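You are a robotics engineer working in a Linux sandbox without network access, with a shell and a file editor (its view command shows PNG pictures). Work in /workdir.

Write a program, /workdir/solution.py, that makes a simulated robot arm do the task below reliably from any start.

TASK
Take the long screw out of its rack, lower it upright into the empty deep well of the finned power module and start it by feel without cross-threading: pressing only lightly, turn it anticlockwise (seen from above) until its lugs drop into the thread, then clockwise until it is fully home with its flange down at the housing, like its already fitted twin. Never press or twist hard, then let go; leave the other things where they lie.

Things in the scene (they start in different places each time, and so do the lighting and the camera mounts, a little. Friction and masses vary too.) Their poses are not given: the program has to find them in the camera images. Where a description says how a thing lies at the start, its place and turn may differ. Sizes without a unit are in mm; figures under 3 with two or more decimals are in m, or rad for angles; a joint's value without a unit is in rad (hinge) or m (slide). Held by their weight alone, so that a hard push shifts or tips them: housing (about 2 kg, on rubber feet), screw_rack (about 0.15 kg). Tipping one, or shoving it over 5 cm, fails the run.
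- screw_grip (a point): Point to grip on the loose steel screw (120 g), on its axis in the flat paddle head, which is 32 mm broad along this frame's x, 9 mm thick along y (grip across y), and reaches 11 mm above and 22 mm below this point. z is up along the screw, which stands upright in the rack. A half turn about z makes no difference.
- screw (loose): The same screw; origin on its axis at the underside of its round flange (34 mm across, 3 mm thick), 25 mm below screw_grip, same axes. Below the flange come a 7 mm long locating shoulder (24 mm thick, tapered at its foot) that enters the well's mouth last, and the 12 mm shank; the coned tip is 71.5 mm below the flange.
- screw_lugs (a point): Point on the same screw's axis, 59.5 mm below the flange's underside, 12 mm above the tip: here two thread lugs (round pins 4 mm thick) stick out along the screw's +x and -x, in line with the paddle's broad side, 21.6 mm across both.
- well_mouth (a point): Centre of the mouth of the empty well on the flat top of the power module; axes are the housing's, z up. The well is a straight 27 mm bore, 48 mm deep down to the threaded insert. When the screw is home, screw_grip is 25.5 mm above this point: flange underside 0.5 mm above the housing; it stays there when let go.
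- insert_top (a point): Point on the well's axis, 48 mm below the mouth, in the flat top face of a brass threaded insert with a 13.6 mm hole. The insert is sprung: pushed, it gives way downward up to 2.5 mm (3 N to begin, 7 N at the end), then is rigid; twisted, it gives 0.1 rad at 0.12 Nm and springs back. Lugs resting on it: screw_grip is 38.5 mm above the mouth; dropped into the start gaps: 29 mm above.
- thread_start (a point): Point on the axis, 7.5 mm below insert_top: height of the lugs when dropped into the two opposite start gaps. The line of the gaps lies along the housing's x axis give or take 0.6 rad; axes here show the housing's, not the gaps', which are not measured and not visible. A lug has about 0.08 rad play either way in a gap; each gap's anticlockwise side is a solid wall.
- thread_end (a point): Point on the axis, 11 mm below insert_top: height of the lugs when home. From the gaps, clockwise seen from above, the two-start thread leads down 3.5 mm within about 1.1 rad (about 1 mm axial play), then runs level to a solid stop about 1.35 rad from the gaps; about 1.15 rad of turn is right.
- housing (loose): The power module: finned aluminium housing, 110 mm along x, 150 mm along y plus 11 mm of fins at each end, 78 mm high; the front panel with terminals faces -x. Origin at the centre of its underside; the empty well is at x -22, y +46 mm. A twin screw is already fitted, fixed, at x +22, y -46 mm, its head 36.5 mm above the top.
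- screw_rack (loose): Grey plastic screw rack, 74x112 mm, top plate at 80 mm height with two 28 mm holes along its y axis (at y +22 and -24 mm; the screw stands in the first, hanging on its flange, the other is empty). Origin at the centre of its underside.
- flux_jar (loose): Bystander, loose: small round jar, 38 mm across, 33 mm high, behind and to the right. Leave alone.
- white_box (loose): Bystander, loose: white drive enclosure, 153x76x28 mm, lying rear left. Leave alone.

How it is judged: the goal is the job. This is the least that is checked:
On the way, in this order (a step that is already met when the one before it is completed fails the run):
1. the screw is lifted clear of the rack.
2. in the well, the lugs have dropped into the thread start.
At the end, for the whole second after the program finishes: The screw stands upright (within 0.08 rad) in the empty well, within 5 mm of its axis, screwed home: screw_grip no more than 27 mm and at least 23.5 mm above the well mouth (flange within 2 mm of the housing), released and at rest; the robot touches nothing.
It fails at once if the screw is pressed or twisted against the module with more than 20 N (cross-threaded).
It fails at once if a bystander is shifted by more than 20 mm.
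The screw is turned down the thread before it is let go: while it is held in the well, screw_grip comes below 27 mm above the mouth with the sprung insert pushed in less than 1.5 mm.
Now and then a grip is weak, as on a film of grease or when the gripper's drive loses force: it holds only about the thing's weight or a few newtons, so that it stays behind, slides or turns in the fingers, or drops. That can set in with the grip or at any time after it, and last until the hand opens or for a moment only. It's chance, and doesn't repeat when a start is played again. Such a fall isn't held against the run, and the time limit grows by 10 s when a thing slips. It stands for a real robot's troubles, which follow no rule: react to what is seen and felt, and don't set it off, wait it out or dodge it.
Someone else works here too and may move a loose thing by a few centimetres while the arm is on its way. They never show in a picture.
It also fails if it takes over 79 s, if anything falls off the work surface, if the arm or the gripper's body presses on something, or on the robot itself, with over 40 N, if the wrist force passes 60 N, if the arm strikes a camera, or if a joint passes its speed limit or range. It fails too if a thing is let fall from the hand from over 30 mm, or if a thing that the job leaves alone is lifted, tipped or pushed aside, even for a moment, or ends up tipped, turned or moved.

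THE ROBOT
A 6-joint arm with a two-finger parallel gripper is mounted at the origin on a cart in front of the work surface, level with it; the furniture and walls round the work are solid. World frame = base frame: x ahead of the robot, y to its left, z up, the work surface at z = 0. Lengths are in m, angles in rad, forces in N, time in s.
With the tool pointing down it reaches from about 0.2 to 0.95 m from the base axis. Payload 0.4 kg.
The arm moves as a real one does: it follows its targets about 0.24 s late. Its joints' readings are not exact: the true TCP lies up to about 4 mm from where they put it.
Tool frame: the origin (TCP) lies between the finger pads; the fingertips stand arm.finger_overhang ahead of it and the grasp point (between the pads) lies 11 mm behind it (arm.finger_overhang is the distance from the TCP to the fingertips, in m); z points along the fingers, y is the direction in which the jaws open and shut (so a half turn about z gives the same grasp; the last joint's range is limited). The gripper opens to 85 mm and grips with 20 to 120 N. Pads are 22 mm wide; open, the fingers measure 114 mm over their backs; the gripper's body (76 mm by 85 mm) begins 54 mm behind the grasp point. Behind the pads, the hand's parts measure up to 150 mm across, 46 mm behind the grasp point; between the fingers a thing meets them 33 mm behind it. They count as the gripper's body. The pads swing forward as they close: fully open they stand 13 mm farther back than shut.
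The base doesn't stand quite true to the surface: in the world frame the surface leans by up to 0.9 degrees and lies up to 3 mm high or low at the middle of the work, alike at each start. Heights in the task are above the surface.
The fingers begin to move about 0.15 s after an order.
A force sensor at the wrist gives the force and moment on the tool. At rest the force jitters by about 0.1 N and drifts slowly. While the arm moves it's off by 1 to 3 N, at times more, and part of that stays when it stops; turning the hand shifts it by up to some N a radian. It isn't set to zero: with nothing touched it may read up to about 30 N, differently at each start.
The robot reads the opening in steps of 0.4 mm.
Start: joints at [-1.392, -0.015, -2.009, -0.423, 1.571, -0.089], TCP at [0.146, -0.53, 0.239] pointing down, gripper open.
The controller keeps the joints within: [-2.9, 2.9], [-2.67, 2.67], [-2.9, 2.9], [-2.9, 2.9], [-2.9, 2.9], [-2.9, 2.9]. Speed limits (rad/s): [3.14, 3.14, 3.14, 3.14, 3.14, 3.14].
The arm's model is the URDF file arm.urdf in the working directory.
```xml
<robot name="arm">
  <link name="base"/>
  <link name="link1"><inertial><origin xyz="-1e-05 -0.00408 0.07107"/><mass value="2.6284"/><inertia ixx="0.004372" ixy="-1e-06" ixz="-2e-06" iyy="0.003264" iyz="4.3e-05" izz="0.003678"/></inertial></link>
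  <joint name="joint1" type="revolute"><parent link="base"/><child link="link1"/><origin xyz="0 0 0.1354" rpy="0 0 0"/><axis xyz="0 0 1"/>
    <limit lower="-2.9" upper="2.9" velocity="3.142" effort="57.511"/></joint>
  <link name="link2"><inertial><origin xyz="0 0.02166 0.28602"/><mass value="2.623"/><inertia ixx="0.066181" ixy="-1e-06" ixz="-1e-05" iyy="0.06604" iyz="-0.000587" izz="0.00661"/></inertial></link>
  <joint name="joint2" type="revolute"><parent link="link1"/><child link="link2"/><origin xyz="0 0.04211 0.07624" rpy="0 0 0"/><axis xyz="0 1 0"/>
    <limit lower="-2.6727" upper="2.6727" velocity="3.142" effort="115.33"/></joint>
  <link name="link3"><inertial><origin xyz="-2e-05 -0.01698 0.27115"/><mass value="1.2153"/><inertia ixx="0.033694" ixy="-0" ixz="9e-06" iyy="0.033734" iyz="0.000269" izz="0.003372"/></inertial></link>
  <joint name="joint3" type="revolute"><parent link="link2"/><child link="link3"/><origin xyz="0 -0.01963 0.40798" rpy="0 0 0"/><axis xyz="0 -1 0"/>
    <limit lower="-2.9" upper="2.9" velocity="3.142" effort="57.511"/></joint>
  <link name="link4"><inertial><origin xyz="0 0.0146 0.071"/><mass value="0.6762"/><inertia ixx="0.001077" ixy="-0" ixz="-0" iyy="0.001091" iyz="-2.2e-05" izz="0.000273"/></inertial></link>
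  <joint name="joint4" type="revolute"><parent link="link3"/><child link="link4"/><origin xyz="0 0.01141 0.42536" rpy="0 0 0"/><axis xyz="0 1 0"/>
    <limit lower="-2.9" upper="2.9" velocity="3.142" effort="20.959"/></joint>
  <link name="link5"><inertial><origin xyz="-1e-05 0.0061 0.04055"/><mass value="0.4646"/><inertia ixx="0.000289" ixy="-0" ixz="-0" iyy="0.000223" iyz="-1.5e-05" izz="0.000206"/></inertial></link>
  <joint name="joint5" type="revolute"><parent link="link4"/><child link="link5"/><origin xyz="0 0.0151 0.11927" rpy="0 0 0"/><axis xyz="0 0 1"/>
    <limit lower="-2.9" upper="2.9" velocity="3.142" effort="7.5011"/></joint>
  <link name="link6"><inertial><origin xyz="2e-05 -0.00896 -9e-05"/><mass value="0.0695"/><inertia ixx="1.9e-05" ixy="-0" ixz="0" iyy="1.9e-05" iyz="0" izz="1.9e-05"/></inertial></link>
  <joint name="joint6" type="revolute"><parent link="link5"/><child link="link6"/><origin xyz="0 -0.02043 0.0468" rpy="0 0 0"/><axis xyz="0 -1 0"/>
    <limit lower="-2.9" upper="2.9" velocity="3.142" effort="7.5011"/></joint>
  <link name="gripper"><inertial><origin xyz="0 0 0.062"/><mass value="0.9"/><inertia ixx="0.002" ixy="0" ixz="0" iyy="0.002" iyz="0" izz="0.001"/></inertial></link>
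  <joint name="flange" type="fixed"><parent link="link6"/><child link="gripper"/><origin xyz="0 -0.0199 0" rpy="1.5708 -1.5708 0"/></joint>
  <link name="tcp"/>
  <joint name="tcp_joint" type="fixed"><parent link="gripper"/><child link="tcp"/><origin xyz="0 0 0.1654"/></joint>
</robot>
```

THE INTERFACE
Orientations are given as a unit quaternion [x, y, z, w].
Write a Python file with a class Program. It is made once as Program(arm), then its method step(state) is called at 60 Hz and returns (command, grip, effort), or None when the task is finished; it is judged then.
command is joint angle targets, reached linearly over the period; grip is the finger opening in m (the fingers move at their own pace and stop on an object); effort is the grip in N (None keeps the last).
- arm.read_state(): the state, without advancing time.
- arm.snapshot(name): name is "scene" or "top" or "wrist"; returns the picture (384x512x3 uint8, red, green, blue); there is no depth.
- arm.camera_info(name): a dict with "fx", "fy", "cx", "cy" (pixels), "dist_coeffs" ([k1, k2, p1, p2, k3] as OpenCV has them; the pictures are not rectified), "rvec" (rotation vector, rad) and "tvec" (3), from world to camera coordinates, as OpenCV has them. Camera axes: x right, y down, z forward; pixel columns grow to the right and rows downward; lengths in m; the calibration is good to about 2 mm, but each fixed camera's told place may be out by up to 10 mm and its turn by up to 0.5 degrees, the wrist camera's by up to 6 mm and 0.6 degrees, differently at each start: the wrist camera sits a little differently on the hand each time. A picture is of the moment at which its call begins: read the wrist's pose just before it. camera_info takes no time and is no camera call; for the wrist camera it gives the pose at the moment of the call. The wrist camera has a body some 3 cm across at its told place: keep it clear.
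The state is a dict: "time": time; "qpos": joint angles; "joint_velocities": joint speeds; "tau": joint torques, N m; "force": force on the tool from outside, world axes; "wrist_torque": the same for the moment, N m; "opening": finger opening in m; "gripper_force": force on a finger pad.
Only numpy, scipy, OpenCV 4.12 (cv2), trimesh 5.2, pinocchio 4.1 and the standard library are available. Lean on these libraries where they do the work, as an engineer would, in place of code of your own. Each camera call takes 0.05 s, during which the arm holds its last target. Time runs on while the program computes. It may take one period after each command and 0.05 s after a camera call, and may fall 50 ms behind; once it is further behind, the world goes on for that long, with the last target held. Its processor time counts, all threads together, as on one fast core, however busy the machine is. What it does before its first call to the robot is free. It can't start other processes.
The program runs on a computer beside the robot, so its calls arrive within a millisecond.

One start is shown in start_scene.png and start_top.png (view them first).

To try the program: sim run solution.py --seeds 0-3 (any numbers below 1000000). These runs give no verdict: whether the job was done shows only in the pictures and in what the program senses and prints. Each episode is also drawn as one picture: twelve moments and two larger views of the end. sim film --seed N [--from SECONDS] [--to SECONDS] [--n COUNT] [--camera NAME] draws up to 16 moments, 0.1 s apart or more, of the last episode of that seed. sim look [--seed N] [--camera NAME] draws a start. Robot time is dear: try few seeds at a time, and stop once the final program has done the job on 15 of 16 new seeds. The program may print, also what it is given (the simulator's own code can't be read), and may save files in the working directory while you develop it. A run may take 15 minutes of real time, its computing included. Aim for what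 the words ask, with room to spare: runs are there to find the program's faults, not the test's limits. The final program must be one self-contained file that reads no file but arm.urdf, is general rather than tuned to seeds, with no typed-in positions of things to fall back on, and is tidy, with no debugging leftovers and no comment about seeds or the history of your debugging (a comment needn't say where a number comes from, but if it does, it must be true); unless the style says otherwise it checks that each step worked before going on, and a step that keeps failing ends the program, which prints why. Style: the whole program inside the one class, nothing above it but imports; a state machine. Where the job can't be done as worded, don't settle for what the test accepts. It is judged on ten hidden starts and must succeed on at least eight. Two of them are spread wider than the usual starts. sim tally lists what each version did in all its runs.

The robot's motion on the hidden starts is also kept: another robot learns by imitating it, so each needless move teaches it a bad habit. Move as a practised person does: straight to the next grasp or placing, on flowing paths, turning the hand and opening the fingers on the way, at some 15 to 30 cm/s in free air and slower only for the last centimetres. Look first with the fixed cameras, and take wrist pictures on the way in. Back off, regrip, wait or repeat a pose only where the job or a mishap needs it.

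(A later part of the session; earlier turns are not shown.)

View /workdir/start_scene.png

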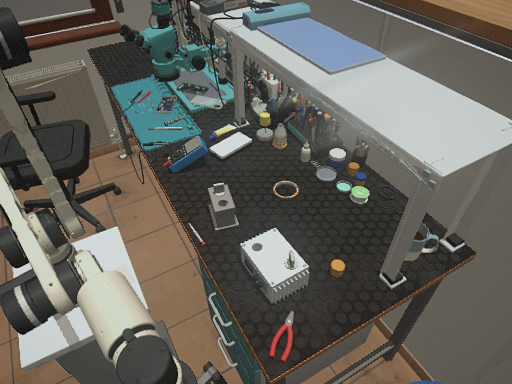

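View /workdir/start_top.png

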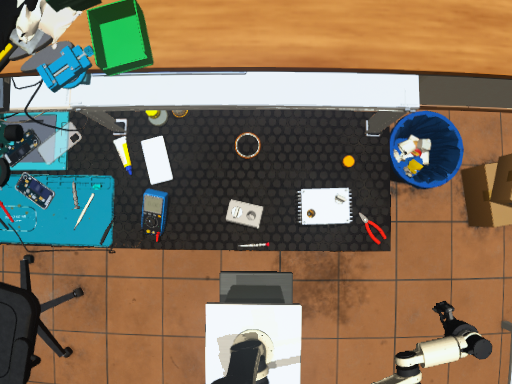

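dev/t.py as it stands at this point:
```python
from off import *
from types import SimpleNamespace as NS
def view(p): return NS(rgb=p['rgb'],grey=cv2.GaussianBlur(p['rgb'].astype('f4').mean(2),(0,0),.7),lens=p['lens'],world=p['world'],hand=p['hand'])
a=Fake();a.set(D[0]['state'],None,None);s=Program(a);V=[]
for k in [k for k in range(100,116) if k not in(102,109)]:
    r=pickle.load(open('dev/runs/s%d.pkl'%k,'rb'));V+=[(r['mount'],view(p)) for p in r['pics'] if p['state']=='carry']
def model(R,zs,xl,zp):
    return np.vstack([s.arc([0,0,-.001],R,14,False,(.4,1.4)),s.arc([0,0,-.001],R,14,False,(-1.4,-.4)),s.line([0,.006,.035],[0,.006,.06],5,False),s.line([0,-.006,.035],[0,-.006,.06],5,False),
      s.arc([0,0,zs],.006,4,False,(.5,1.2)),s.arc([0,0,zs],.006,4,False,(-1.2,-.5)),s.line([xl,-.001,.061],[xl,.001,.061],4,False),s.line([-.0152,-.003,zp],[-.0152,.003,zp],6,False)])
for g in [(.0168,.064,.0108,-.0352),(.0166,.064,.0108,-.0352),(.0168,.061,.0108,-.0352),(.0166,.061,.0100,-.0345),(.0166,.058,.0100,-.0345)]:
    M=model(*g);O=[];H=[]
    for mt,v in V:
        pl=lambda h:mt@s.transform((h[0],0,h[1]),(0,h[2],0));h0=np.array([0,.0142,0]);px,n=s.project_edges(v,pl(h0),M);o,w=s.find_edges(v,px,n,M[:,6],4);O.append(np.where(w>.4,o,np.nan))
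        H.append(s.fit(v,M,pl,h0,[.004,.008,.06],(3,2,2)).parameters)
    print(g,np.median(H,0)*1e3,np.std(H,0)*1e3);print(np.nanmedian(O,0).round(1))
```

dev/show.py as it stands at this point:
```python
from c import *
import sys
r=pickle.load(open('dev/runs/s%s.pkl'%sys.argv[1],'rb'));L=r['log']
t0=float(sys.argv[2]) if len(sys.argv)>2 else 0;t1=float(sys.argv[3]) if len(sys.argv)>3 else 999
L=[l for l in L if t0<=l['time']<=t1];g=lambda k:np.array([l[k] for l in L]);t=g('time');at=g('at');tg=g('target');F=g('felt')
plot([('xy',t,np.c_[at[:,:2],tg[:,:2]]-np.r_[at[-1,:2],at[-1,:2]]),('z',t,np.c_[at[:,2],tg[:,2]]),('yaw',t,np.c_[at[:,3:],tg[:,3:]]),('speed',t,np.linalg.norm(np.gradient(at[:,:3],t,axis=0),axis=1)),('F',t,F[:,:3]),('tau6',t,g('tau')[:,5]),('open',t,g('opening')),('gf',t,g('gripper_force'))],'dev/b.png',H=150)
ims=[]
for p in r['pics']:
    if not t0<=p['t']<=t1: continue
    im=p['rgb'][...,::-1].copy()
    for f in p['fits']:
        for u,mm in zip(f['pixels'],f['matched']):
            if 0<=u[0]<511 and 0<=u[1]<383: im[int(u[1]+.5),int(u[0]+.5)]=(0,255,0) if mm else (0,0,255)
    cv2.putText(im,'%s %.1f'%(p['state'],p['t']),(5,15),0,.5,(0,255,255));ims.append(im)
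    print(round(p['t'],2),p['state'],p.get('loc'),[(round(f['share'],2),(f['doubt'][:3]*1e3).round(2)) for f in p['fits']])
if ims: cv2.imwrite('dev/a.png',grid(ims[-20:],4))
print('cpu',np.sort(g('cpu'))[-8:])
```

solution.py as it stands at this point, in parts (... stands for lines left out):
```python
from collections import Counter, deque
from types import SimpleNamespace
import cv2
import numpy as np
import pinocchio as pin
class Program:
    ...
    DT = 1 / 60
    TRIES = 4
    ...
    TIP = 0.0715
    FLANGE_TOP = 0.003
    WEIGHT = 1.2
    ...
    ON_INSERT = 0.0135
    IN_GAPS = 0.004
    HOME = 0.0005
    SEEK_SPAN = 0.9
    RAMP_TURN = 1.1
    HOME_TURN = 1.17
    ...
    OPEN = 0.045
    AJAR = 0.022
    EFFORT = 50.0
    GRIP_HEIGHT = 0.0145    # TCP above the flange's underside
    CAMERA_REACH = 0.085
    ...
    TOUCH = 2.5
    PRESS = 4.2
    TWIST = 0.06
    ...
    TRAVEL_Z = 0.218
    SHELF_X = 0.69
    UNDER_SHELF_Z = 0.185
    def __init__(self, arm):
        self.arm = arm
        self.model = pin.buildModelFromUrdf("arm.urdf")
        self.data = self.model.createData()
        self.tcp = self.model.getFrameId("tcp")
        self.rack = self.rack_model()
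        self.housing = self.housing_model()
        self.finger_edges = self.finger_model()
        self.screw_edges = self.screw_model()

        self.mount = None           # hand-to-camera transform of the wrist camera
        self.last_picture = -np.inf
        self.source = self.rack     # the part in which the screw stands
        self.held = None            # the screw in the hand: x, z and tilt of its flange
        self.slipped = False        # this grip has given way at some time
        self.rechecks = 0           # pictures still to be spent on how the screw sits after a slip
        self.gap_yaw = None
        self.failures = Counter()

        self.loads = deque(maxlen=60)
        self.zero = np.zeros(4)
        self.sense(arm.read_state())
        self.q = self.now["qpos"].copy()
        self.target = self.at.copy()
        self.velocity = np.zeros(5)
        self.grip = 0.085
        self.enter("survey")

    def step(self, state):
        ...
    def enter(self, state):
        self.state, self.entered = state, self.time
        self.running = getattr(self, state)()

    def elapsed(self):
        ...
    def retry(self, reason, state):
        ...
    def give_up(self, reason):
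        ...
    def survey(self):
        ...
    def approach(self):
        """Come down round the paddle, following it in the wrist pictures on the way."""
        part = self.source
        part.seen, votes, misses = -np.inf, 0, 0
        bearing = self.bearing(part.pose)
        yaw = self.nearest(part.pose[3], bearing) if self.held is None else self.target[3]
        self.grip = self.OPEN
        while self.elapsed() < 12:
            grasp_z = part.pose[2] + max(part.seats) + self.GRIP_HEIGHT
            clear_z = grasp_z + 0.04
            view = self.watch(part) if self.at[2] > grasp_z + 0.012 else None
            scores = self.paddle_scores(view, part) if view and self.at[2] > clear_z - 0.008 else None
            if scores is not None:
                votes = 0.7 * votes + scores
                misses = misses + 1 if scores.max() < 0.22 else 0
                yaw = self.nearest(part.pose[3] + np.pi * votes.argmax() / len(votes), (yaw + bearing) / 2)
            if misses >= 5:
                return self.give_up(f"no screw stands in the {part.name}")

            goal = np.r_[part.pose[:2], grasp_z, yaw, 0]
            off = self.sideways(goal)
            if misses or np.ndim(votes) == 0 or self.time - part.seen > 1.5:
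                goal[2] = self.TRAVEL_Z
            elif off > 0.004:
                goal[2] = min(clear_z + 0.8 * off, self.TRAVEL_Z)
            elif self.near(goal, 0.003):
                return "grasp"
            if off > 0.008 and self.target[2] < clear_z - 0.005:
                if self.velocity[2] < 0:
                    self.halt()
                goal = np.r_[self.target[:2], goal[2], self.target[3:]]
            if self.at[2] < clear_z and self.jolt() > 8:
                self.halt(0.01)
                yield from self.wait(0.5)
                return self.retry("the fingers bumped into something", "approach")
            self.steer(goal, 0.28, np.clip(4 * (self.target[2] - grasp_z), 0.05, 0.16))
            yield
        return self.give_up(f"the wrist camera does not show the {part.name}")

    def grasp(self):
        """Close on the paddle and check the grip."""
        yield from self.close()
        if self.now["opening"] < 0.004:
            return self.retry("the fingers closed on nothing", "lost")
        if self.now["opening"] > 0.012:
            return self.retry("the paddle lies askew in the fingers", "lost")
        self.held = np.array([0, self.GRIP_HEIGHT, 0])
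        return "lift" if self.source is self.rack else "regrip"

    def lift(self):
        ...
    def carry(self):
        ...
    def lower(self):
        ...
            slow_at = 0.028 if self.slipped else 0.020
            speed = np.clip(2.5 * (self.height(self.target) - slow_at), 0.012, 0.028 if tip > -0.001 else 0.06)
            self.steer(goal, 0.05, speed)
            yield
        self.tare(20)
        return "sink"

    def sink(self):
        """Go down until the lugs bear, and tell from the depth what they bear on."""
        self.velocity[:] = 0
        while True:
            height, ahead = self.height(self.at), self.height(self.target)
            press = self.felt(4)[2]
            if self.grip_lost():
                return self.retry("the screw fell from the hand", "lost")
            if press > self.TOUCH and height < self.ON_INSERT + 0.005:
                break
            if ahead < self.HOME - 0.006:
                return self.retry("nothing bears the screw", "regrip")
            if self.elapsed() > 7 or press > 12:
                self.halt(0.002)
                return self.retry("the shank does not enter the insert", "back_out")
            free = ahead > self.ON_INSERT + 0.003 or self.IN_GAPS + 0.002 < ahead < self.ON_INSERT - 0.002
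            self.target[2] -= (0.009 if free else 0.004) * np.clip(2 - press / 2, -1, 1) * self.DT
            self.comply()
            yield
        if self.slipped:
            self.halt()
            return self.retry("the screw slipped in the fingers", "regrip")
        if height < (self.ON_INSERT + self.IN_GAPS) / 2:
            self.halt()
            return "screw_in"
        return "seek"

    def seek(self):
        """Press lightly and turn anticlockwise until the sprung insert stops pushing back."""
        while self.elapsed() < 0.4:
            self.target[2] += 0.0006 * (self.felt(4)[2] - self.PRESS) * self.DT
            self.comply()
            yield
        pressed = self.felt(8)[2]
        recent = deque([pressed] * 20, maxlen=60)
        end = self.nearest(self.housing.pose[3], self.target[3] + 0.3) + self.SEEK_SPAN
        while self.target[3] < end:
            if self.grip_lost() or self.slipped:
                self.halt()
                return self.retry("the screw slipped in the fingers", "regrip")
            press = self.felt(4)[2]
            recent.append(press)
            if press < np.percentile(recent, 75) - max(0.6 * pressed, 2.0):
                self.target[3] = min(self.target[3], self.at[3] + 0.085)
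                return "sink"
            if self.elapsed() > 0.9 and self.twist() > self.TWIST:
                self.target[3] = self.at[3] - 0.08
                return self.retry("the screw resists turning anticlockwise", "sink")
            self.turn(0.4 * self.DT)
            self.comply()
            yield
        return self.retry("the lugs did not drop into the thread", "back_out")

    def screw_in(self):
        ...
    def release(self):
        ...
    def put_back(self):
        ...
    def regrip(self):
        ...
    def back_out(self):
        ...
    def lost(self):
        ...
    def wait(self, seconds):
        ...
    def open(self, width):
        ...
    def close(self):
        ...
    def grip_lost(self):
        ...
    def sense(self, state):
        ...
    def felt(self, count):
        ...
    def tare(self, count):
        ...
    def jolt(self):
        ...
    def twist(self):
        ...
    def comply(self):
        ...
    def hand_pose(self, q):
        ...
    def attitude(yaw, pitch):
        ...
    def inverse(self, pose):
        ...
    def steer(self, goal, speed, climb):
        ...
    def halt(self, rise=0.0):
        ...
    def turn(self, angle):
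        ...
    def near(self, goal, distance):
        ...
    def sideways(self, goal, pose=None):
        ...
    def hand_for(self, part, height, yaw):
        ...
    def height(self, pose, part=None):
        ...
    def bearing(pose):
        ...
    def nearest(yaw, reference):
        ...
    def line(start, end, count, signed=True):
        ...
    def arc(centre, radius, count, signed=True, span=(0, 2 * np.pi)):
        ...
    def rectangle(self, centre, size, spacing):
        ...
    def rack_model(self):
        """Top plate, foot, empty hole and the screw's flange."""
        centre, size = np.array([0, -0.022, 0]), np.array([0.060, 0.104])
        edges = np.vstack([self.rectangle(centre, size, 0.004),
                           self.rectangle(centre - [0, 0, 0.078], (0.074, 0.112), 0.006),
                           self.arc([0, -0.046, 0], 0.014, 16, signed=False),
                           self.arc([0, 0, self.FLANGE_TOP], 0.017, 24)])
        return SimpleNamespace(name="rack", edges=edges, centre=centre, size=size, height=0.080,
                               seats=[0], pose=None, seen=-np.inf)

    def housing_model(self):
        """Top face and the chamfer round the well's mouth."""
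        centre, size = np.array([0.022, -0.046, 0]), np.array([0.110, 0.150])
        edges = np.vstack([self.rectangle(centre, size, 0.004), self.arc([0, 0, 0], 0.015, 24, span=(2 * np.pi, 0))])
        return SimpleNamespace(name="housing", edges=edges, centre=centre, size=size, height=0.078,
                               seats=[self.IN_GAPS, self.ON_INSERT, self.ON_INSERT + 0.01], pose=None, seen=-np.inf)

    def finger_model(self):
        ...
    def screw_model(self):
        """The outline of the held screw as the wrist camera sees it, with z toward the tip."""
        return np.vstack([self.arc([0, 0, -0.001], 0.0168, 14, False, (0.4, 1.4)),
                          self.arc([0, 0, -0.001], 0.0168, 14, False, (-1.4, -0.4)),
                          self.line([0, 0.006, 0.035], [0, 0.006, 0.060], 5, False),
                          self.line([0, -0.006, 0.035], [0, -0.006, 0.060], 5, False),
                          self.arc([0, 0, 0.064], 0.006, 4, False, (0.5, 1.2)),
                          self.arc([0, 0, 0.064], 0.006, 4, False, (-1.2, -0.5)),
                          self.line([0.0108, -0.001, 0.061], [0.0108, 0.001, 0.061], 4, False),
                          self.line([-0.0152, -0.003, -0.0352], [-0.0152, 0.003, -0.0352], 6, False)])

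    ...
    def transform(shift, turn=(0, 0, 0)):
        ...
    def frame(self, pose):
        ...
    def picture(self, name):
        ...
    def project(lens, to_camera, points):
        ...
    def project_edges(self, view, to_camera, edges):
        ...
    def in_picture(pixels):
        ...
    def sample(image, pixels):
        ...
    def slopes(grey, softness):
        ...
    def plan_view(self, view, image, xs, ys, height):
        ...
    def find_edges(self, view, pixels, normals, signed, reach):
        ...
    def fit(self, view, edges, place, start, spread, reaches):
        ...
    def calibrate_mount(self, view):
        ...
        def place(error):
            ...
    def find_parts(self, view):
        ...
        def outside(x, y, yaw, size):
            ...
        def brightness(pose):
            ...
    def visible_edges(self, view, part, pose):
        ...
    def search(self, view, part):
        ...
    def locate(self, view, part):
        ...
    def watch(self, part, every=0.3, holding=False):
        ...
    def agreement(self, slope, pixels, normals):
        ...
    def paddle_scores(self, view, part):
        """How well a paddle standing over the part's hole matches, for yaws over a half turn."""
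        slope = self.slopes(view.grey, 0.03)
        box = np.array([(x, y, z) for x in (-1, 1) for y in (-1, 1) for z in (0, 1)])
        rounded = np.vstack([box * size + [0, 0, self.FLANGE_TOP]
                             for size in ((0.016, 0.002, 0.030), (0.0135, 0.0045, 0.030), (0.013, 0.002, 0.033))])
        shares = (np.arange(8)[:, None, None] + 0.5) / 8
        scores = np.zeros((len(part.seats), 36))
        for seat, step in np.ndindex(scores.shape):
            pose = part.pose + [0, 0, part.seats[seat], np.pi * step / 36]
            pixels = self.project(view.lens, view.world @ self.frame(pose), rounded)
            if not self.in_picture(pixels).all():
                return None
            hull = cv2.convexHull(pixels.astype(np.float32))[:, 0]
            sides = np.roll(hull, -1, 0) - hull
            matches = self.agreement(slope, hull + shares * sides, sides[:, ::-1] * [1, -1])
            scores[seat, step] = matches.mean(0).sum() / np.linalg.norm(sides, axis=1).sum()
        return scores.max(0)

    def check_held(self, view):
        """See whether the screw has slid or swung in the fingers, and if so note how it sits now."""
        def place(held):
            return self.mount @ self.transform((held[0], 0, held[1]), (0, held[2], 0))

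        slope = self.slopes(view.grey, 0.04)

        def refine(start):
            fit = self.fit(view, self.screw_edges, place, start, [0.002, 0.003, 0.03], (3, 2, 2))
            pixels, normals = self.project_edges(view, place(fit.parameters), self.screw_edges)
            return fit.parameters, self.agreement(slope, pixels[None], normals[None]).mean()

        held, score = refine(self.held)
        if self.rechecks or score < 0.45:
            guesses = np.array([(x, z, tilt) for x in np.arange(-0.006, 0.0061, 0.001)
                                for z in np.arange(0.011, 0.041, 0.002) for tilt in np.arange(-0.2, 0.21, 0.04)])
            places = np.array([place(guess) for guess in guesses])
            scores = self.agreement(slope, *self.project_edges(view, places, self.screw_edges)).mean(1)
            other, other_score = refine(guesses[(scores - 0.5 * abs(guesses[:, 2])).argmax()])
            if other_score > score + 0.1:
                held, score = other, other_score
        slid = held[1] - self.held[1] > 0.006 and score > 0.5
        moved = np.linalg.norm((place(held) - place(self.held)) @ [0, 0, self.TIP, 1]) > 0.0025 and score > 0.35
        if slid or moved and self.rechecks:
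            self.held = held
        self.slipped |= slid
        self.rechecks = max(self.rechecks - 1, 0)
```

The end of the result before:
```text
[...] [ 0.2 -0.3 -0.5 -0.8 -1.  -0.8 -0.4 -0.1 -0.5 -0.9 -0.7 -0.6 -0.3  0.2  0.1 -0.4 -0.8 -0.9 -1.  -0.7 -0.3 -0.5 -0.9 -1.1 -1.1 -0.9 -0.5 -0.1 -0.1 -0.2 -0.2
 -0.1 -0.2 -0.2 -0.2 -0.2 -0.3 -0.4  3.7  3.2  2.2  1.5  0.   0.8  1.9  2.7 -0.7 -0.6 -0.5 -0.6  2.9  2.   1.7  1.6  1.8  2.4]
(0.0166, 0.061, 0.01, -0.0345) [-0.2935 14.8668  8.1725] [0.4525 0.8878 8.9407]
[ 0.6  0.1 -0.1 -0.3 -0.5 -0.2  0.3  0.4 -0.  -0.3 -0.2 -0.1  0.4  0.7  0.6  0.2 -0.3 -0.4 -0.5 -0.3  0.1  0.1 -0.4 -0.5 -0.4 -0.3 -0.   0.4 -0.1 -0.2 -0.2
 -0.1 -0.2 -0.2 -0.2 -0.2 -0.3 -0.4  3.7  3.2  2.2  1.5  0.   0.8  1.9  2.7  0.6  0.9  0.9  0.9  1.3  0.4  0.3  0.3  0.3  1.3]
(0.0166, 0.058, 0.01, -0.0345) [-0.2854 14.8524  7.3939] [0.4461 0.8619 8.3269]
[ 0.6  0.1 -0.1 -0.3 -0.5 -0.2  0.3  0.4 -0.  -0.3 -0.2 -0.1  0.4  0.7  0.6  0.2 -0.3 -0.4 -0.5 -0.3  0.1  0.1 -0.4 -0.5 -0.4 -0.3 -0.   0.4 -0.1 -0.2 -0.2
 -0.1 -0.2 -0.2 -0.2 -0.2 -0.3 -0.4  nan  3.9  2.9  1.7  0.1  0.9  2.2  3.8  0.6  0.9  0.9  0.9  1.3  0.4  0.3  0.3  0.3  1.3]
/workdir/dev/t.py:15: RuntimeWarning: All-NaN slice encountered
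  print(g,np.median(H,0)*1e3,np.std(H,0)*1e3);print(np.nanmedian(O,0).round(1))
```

```bash
cd /workdir; sed -i 's/^for g in .*/for g in [(.0165,.067,.0104,-.0344),(.0165,.068,.0105,-.0344)]:/' dev/t.py; python dev/t.py; python - <<'E'
s=open('solution.py').read()
def rep(a,b,n=1):
    global s
    assert s.count(a)>=1,a
    s=s.replace(a,b)
rep("0.0168","0.0165");rep("[0, 0, 0.064]","[0, 0, 0.0675]");rep("0.0108","0.0105");rep("-0.0352","-0.0344")
rep("with z toward the tip.","z toward the tip; sizes fitted to pictures.")
rep("TRIES = 4","TRIES = 5")
rep("""        self.enter("survey")""","""        self.state = None
        self.enter("survey")""")
rep("self.state, self.entered = state, self.time","self.previous, self.state, self.entered = self.state, state, self.time")
s=s[:s.index('    def sink(')]+'''    def sink(self):
        """Go down until the lugs bear, and tell from the depth what they bear on."""
        self.velocity[:] = 0
        free_down_to = {"lower": self.ON_INSERT + 0.003, "seek": self.IN_GAPS + 0.002}.get(self.previous, np.inf)
        while True:
            height, ahead = self.height(self.at), self.height(self.target)
            press = self.felt(4)[2]
            if self.grip_lost():
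                return self.retry("the screw fell from the hand", "lost")
            if press > self.TOUCH and height < self.ON_INSERT + 0.005 and self.elapsed() > 0.3:
                break
            if ahead < self.HOME - 0.006:
                return self.retry("nothing bears the screw", "regrip")
            if self.elapsed() > 7 or press > 12:
                self.halt(0.002)
                return self.retry("the shank does not enter the insert", "back_out")
            self.target[2] -= (0.009 if ahead > free_down_to else 0.004) * np.clip(2 - press / 2, -1, 1) * self.DT
            self.comply()
            yield
        if self.slipped:
            self.halt()
            return self.retry("the screw slipped in the fingers", "regrip")
        if self.previous == "lower" and height > (self.ON_INSERT + self.IN_GAPS) / 2 - 0.002:
            self.held[1] += height - self.ON_INSERT  # from here on, depths count from this touch
            return "seek"
        if height < self.IN_GAPS + 0.002:
            self.halt()
            return "screw_in"
        return "seek"

'''+s[s.index('    def seek('):]
rep("max(0.6 * pressed, 2.0)","max(0.65 * pressed, 2.0)")
open('solution.py','w').write(s)
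E
. ./inj.sh; inj 40-47 "[('lift',.3,3),('carry',.5,2),('carry',.7,3),('sink',.5,30),('lower',1.0,30),('seek',1.5,10),('screw_in',1.2,10),('lower',.3,30)]" | grep -v "printed\|held \["
```

```text
(0.0165, 0.067, 0.0104, -0.0344) [-0.0768 14.3153  0.4409] [0.451  0.7848 6.5324]
[ 0.8  0.2 -0.1 -0.1 -0.3  0.   0.5  0.7  0.2 -0.1 -0.   0.2  0.6  0.9  0.9  0.4 -0.  -0.1 -0.2  0.   0.4  0.3 -0.2 -0.4 -0.2 -0.4  0.1  0.5 -0.1 -0.2 -0.2
 -0.1 -0.2 -0.2 -0.2 -0.2 -0.3 -0.4  0.7  0.5  0.6  0.3 -0.3 -0.1  0.1  0.3 -0.2  0.1  0.1  0.1  1.1  0.1 -0.   0.   0.   1. ]
(0.0165, 0.068, 0.0105, -0.0344) [-0.0309 14.2756 -2.6395] [0.4576 0.8086 5.7162]
[ 0.8  0.2 -0.1 -0.1 -0.3  0.   0.5  0.7  0.2 -0.1 -0.   0.2  0.6  0.9  0.9  0.4 -0.  -0.1 -0.2  0.   0.4  0.3 -0.2 -0.4 -0.2 -0.4  0.1  0.5 -0.1 -0.2 -0.2
 -0.1 -0.2 -0.2 -0.2 -0.2 -0.3 -0.4  0.2  0.1  0.2  0.1 -0.4 -0.3 -0.4 -0.3 -0.3 -0.  -0.  -0.1  1.1  0.1 -0.   0.   0.   1. ]
seed 40: ran (19.21 s, 0.07 s of it while the program computed)
  peaks : {'wrist_N': 2.5, 'joint_speed': 0.57}
    CASE ('sink', 0.5, 30)
    9.8 s: the screw slipped in the fingers; trying again
    17.9 s: the screw is home
    survey@0.0 approach@0.1 grasp@3.8 lift@4.3 carry@4.9 lower@6.6 sink@8.6 regrip@9.8 sink@13.8 screw_in@14.1(h2.5,y-0.90) release@16.8(h0.0,y-2.01)
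    log 52037 maxF [1.2 0.9 3.3]
seed 41: ran (23.45 s, 0.08 s of it while the program computed)
  peaks : {'wrist_N': 2.39, 'joint_speed': 0.29}; upsets: ['housing was moved 15 mm at 6.8 s']
    CASE ('carry', 0.5, 2)
    12.3 s: the screw slipped in the fingers; trying again
    22.1 s: the screw is home
    survey@0.0 approach@0.1 grasp@4.7 lift@5.1 carry@5.8 lower@8.1 sink@10.3 regrip@12.3 sink@14.1 seek@14.4(h13.1,y-0.90) sink@16.6 screw_in@18.2(h4.3,y-0.16) release@21.1(h0.9,y-1.31)
    log 54197 maxF [1.6 1.  4.3]
seed 42: ran (24.62 s, 0.07 s of it while the program computed)
  peaks : {'wrist_N': 9.26, 'joint_speed': 0.29}
    CASE ('lift', 0.3, 3)
    5.9 s: the grip is weak; trying again
    23.3 s: the screw is home
    survey@0.0 approach@0.1 grasp@4.9 lift@5.4 put_back@5.9 grasp@7.4 lift@7.7 carry@8.3 lower@10.4 sink@12.4 seek@14.5(h13.5,y-0.90) sink@17.8 screw_in@19.4(h3.7,y0.26) release@22.3(h0.6,y-0.89)
    log 52611 maxF [2.5 3.3 4.9]
seed 43: ran (23.77 s, 0.08 s of it while the program computed)
  peaks : {'wrist_N': 2.41, 'joint_speed': 0.28}
    CASE ('carry', 0.7, 3)
    7.0 held-> [ 0.1 21.9  0.4]
    12.5 s: the screw slipped in the fingers; trying again
    22.5 s: the screw is home
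    survey@0.0 approach@0.1 grasp@4.7 lift@5.2 carry@5.8 lower@8.0 sink@10.3 regrip@12.5 sink@14.9 seek@15.2(h12.6,y-0.90) sink@16.9 screw_in@18.5(h3.8,y-0.39) release@21.4(h0.6,y-1.54)
    log 53395 maxF [1.5 1.1 4. ]
seed 44: ran (27.56 s, 0.07 s of it while the program computed)
  peaks : {'wrist_N': 11.2, 'joint_speed': 0.35}
    CASE ('lower', 1.0, 30)
    9.8 s: the screw fell from the hand; trying again
    26.3 s: the screw is home
    survey@0.0 approach@0.1 grasp@5.0 lift@5.4 carry@6.1 lower@8.1 lost@9.8 approach@10.2 grasp@13.5 regrip@14.0 sink@16.4 seek@16.7(h13.4,y-1.06) sink@20.8 screw_in@22.3(h4.3,y0.39) release@25.2(h1.3,y-0.76)
    log 55464 maxF [2.2 1.7 4.4]
seed 45: ran (23.36 s, 0.07 s of it while the program computed)
  peaks : {'wrist_N': 3.28, 'joint_speed': 0.33}
    CASE ('seek', 1.5, 10)
    12.8 s: the screw slipped in the fingers; trying again
    22.1 s: the screw is home
    survey@0.0 approach@0.1 grasp@4.5 lift@5.0 carry@5.6 lower@7.0 sink@9.0 seek@11.1(h13.5,y-0.87) regrip@12.8 sink@14.6 seek@14.9(h11.7,y-0.45) sink@16.3 screw_in@18.1(h2.7,y-0.07) release@21.0(h-0.2,y-1.22)
    log 54776 maxF [2.2 0.9 4.9]
seed 46: ran (22.82 s, 0.07 s of it while the program computed)
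  peaks : {'wrist_N': 6.95, 'joint_speed': 0.28}
    CASE ('screw_in', 1.2, 10)
    16.2 s: the screw slipped in the fingers; trying again
    21.5 s: the screw is home
    survey@0.0 approach@0.1 grasp@4.8 lift@5.3 carry@5.9 lower@7.9 sink@10.0 seek@12.4(h13.5,y-0.90) sink@13.4 screw_in@14.8(h4.5,y-0.65) regrip@16.2 sink@18.4 screw_in@18.7(h-0.2,y-1.18) release@20.5(h-0.0,y-1.81)
    log 53163 maxF [1.9 3.  7.8]
seed 47: ran (22.94 s, 0.07 s of it while the program computed)
  peaks : {'wrist_N': 2.47, 'joint_speed': 0.29}
    CASE ('lower', 0.3, 30)
    9.2 s: the screw fell from the hand; trying again
    21.6 s: giving up in approach: the wrist camera does not show the housing
    survey@0.0 approach@0.1 grasp@5.0 lift@5.4 carry@6.0 lower@8.0 lost@9.2 approach@9.6
    log 56716 maxF [0]
8 run
```

```bash
cd /workdir; python dev/show.py 47 8.5 14 | cut -c1-150
```

View /workdir/dev/a.png

```text
8.59 lower ('housing', True, array([ 0.4025, -0.1432,  0.0787, -0.2356])) [(np.float64(0.11), array([ 1.05,  2.77, 18.35])), (np.float64(0.39), array(
8.79 lower ('housing', True, array([ 0.4025, -0.1432,  0.0786, -0.2354])) [(np.float64(0.21), array([ 0.95,  2.44, 12.45])), (np.float64(0.34), array(
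9.64 approach ('housing', True, array([ 0.4025, -0.1432,  0.0786, -0.2355])) [(np.float64(0.79), array([0.1 , 0.16, 0.24]))]
9.94 approach ('housing', True, array([ 0.4024, -0.1431,  0.0787, -0.235 ])) [(np.float64(0.8), array([0.1 , 0.16, 0.24]))]
10.26 approach ('housing', True, array([ 0.4025, -0.1432,  0.0805, -0.2335])) [(np.float64(0.83), array([0.11, 0.17, 0.28]))]
10.57 approach ('housing', True, array([ 0.4024, -0.1432,  0.08  , -0.2365])) [(np.float64(0.87), array([0.12, 0.16, 0.34]))]
10.88 approach ('housing', True, array([ 0.4026, -0.1432,  0.0785, -0.2328])) [(np.float64(0.86), array([0.12, 0.16, 0.35]))]
11.18 approach ('housing', True, array([ 0.4024, -0.1432,  0.0776, -0.2344])) [(np.float64(0.83), array([0.11, 0.16, 0.29]))]
11.49 approach ('housing', True, array([ 0.4024, -0.1432,  0.0783, -0.2352])) [(np.float64(0.82), array([0.1 , 0.16, 0.24]))]
11.79 approach ('housing', True, array([ 0.4026, -0.1433,  0.0801, -0.2339])) [(np.float64(0.82), array([0.1 , 0.17, 0.25]))]
12.11 approach ('housing', True, array([ 0.4025, -0.1433,  0.0806, -0.2338])) [(np.float64(0.84), array([0.11, 0.17, 0.32]))]
12.41 approach ('housing', True, array([ 0.4023, -0.1432,  0.0796, -0.2352])) [(np.float64(0.89), array([0.12, 0.16, 0.36]))]
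12.72 approach ('housing', True, array([ 0.4027, -0.1434,  0.0792, -0.2356])) [(np.float64(0.85), array([0.13, 0.16, 0.38]))]
13.03 approach ('housing', True, array([ 0.4024, -0.1432,  0.0777, -0.2352])) [(np.float64(0.86), array([0.12, 0.16, 0.32]))]
13.34 approach ('housing', True, array([ 0.4025, -0.1432,  0.078 , -0.2351])) [(np.float64(0.84), array([0.11, 0.16, 0.26]))]
13.64 approach ('housing', True, array([ 0.4023, -0.1432,  0.0795, -0.2337])) [(np.float64(0.82), array([0.1 , 0.17, 0.26]))]
13.94 approach ('housing', True, array([ 0.4024, -0.1433,  0.0806, -0.2335])) [(np.float64(0.84), array([0.11, 0.16, 0.31]))]
cpu [0.0423 0.0424 0.0425 0.0427 0.0454 0.0471 0.0672 0.0706]
```

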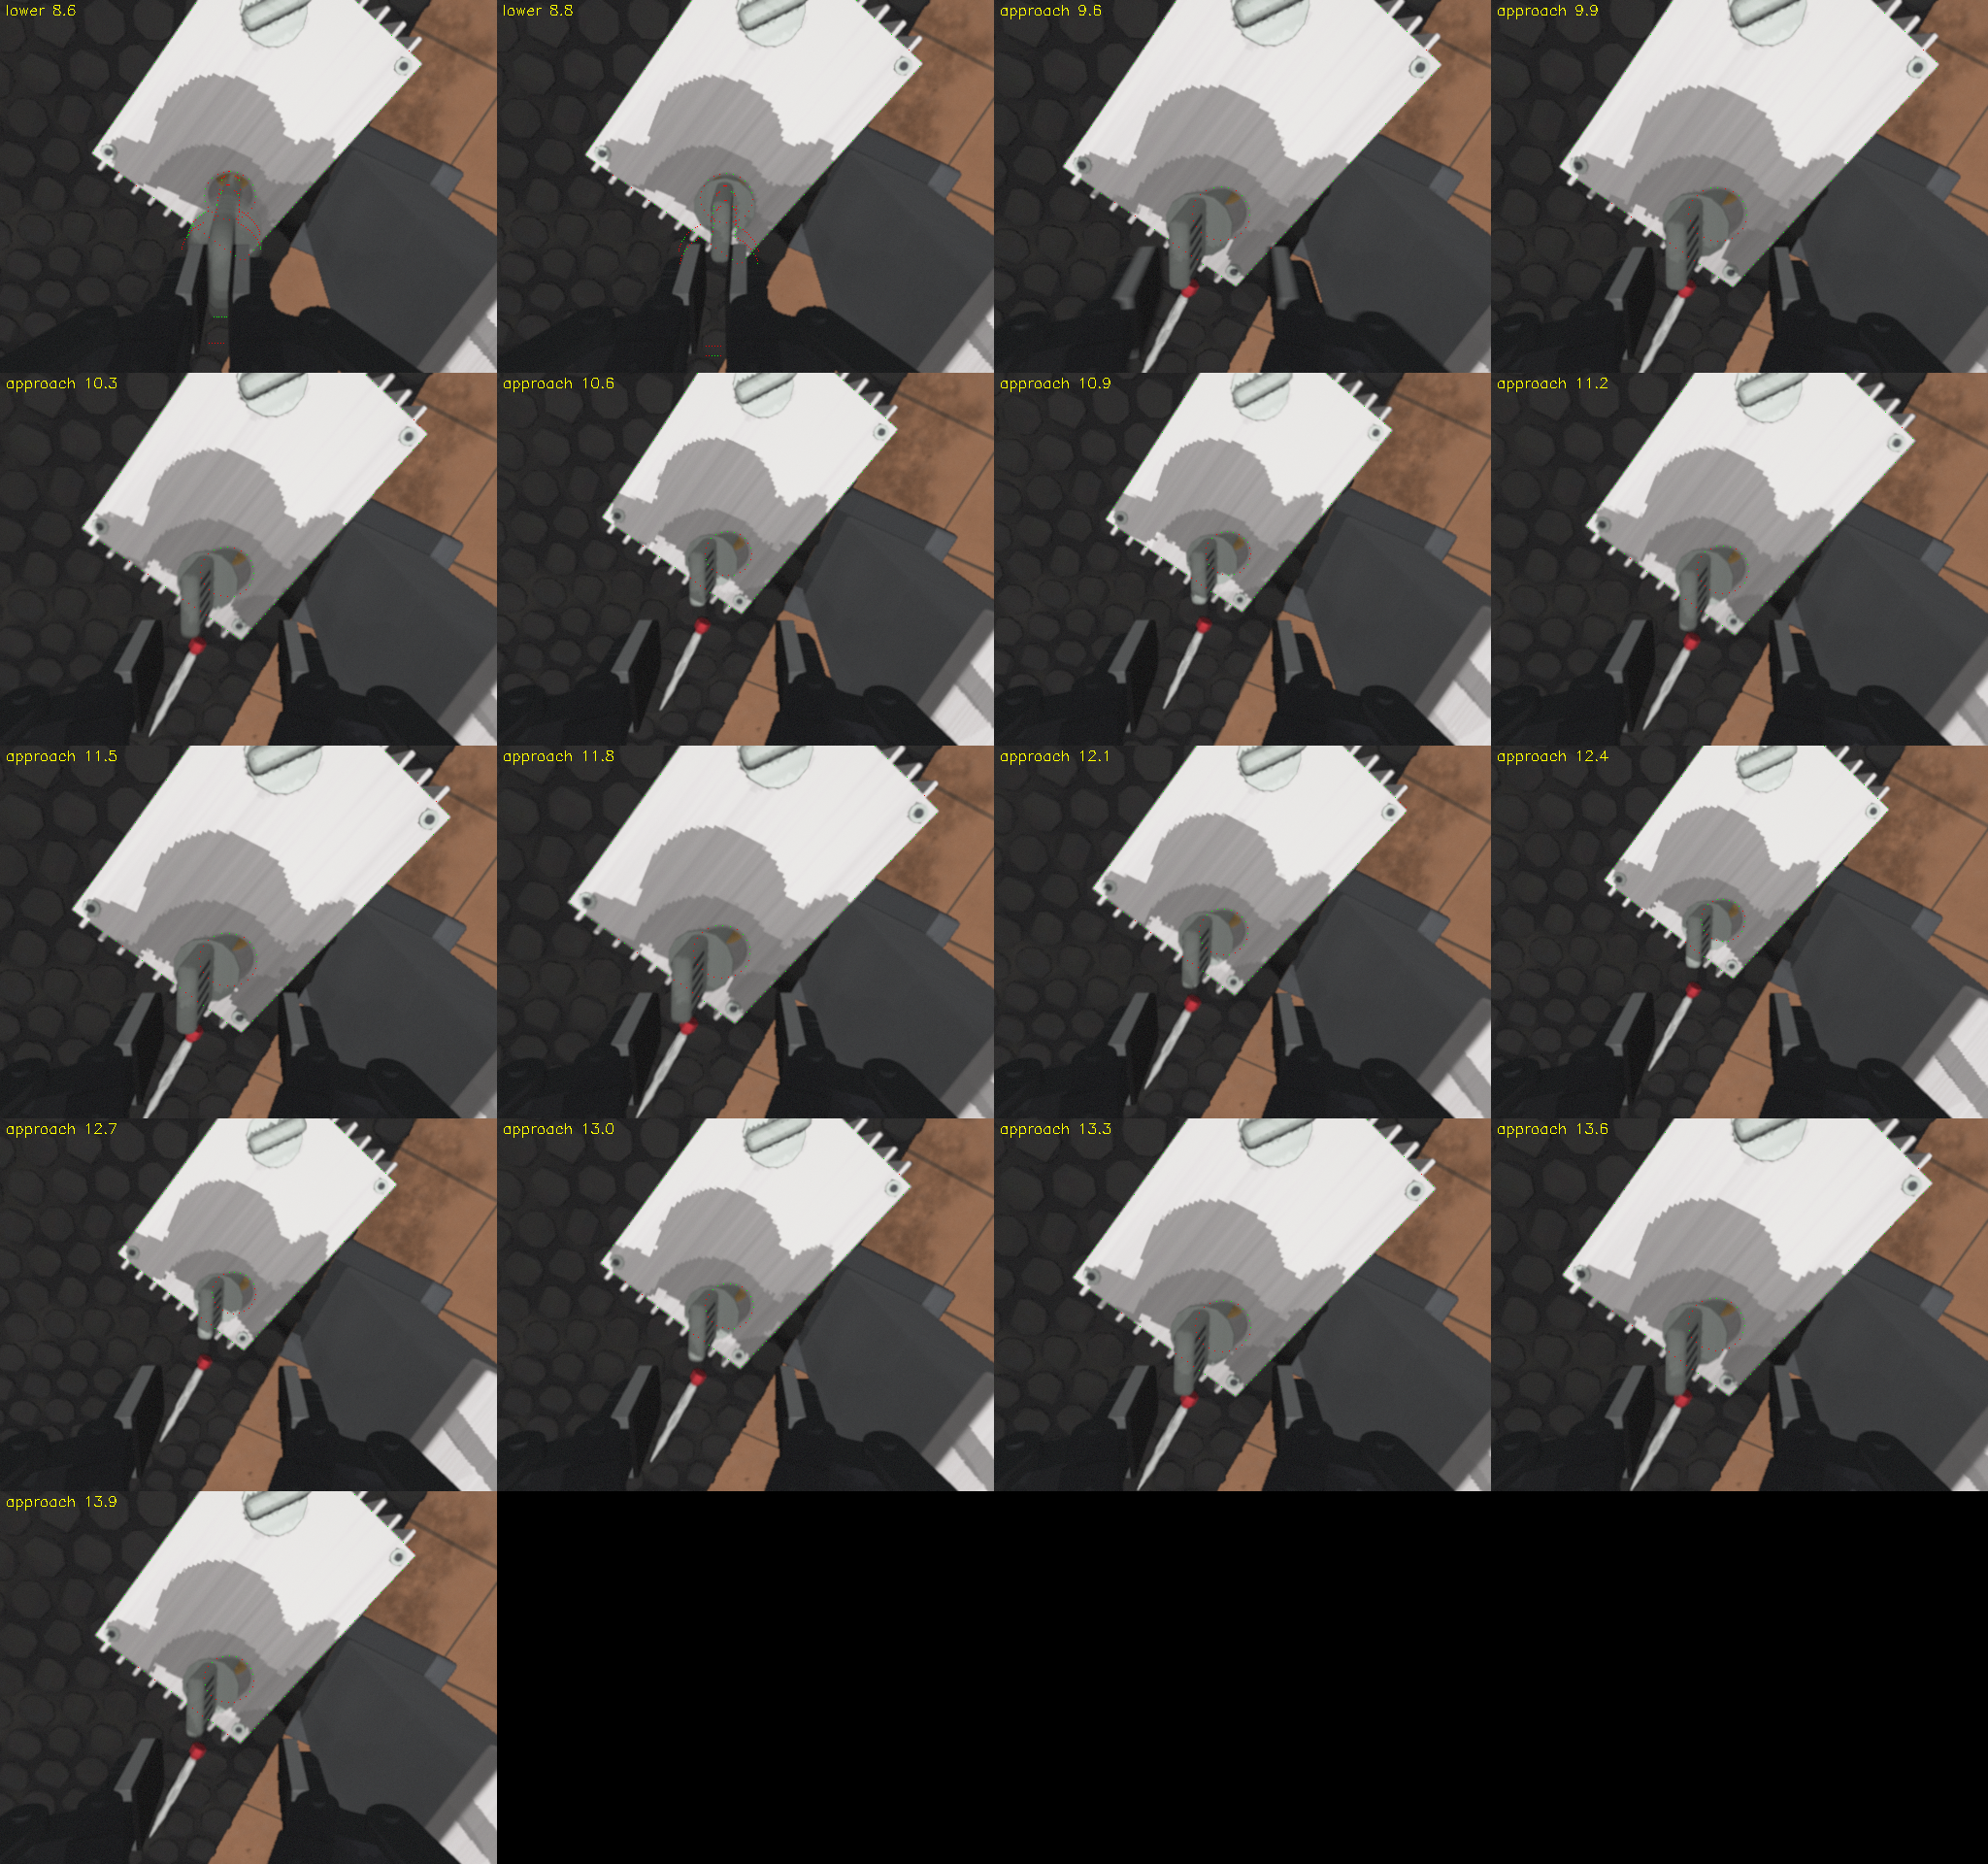

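```bash
cd /workdir; python - <<'E'
s=open('solution.py').read()
def rep(a,b,n=1):
    global s
    assert s.count(a)>=1,a
    s=s.replace(a,b)
rep("part.seen, votes, misses = -np.inf, 0, 0","part.seen, votes, looks, found = -np.inf, 0, 0, False")
rep("max(part.seats)","part.seats[:, 2].max()")
rep("""                votes = 0.7 * votes + scores
                misses = misses + 1 if scores.max() < 0.22 else 0
                yaw = self.nearest(part.pose[3] + np.pi * votes.argmax() / len(votes), (yaw + bearing) / 2)
            if misses >= 5:
                return self.give_up(f"no screw stands in the {part.name}")
""","""                votes, looks, found = 0.7 * votes + scores, looks + 1, found or scores.max() > 0.25
                seat, step = np.unravel_index(votes.argmax(), votes.shape)
                self.leaning = part.seats[seat, :2].any()
                if found:
                    yaw = self.nearest(part.pose[3] + np.pi * step / votes.shape[1], (yaw + bearing) / 2)
                elif looks >= 8:
                    return self.give_up(f"no screw stands in the {part.name}")
""")
rep("""            if misses or np.ndim(votes) == 0 or self.time - part.seen > 1.5:
                goal[2] = self.TRAVEL_Z
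            elif off > 0.004:
""","""            if self.time - part.seen > 1.5:
                goal[2] = self.TRAVEL_Z
            elif off > 0.004 or not found:
""")
rep("""        return "lift" if self.source is self.rack else "regrip"
""","""        if self.leaning:
            self.slipped, self.rechecks = True, 2
            return "back_out"
        return "lift" if self.source is self.rack else "regrip"
""")
rep("        self.held = None   ","        self.leaning = False        # it leans in the well, its tip beside the insert's hole\n        self.held = None   ")
rep("seats=[0],","seats=np.zeros((1, 3)),")
rep("""        return SimpleNamespace(name="housing", edges=edges, centre=centre, size=size, height=0.078,
                               seats=[self.IN_GAPS, self.ON_INSERT, self.ON_INSERT + 0.01], pose""","""        seats = np.vstack([[0, 0, self.IN_GAPS], [0, 0, self.ON_INSERT], self.arc([0, 0, 0.0235], 0.013, 10)[:, :3]])
        return SimpleNamespace(name="housing", edges=edges, centre=centre, size=size, height=0.078,
                               seats=seats, pose""")
rep('''"""Top face and the chamfer round the well's mouth."""''','''"""Top face and the chamfer round the well's mouth. A loose screw stands or leans in the well."""''')
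rep("part.pose + [0, 0, part.seats[seat], np.pi * step / 36]","part.pose + np.r_[part.seats[seat], np.pi * step / 36]")
rep("return scores.max(0)","return scores")
rep("How well a paddle standing over the part's hole matches, for yaws over a half turn.","How well the paddle's outline matches at each of the part's seats, for yaws over a half turn.")
rep("""for x in np.arange(-0.006, 0.0061, 0.001)
                                for z in np.arange(0.011, 0.041, 0.002) for tilt in np.arange(-0.2, 0.21, 0.04)])""","""for x in np.linspace(-0.012, 0.012, 17)
                                for z in np.linspace(0.011, 0.039, 12) for tilt in np.linspace(-0.25, 0.25, 11)])""")
open('solution.py','w').write(s)
E
. ./inj.sh; inj 47-50 "[('lower',.3,30),('lower',.2,30),('lower',.5,30),('lower',.3,30)]" | grep -v "printed\|held \["
```

```text
seed 47: ran (30.37 s, 0.07 s of it while the program computed)
  peaks : {'wrist_N': 4.07, 'joint_speed': 0.3}
    CASE ('lower', 0.3, 30)
    8.9 s: the screw fell from the hand; trying again
    12.3 held-> [ 0.4 23.8 -0.6]
    17.2 s: the screw slipped in the fingers; trying again
    29.1 s: the screw is home
    survey@0.0 approach@0.1 grasp@4.7 lift@5.1 carry@5.8 lower@7.8 lost@8.9 approach@9.3 grasp@11.1 back_out@11.6 carry@12.3 lower@12.6 sink@14.8 regrip@17.2 sink@19.7 seek@20.0(h12.6,y-0.93) sink@23.4 screw_in@25.1(h3.4,y0.26) release@28.0(h0.6,y-0.89)
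    log 56716 maxF [2.5 1.1 4.3]
seed 48: ran (29.02 s, 0.12 s of it while the program computed)
  peaks : {'wrist_N': 4.51, 'joint_speed': 0.29}; upsets: ['housing was moved 16 mm at 6.8 s']
    CASE ('lower', 0.2, 30)
    8.7 s: the screw fell from the hand; trying again
    12.0 held-> [-1.7 26.9 11.9]
    16.9 s: the screw slipped in the fingers; trying again
    27.7 s: the screw is home
    survey@0.0 approach@0.1 grasp@4.8 lift@5.3 carry@5.9 lower@7.6 lost@8.7 approach@9.2 grasp@10.5 back_out@10.9 carry@11.7 lower@12.1 sink@14.0 regrip@16.9 sink@19.7 seek@20.0(h12.5,y-0.91) sink@22.0 screw_in@23.7(h3.3,y-0.27) release@26.6(h0.1,y-1.42)
    log 56197 maxF [1.5 0.8 4.2]
seed 49: ran (29.84 s, 0.07 s of it while the program computed)
  peaks : {'wrist_N': 3.82, 'joint_speed': 0.29}; upsets: ['housing was moved 26 mm at 6.9 s']
    CASE ('lower', 0.3, 30)
    8.7 s: the screw fell from the hand; trying again
    12.1 held-> [ 0.4 25.3  9.7]
    17.2 s: the screw slipped in the fingers; trying again
    28.5 s: the screw is home
    survey@0.0 approach@0.1 grasp@4.7 lift@5.1 carry@5.7 lower@7.5 lost@8.7 approach@9.1 grasp@10.9 back_out@11.4 carry@12.1 lower@12.4 sink@14.6 regrip@17.2 sink@19.6 seek@19.9(h13.3,y-0.93) sink@23.0 screw_in@24.6(h4.0,y0.16) release@27.5(h1.0,y-1.00)
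    log 53822 maxF [1.7 1.8 4. ]
seed 50: ran (28.11 s, 0.07 s of it while the program computed)
  peaks : {'wrist_N': 4.84, 'joint_speed': 0.37}
    CASE ('lower', 0.5, 30)
    8.2 s: the screw fell from the hand; trying again
    12.5 held-> [ 3.  16.   7.4]
    13.4 held-> [ 0.3 23.4 -5.4]
    18.1 s: the screw slipped in the fingers; trying again
    26.8 s: the screw is home
    survey@0.0 approach@0.1 grasp@4.4 lift@4.9 carry@5.5 lower@6.8 lost@8.2 approach@8.7 grasp@11.3 back_out@11.8 carry@12.5 lower@13.7 sink@15.9 regrip@18.1 sink@22.9 screw_in@23.2(h2.7,y-0.88) release@25.7(h0.1,y-1.90)
    log 51537 maxF [1.6 0.9 4.6]
4 run
```

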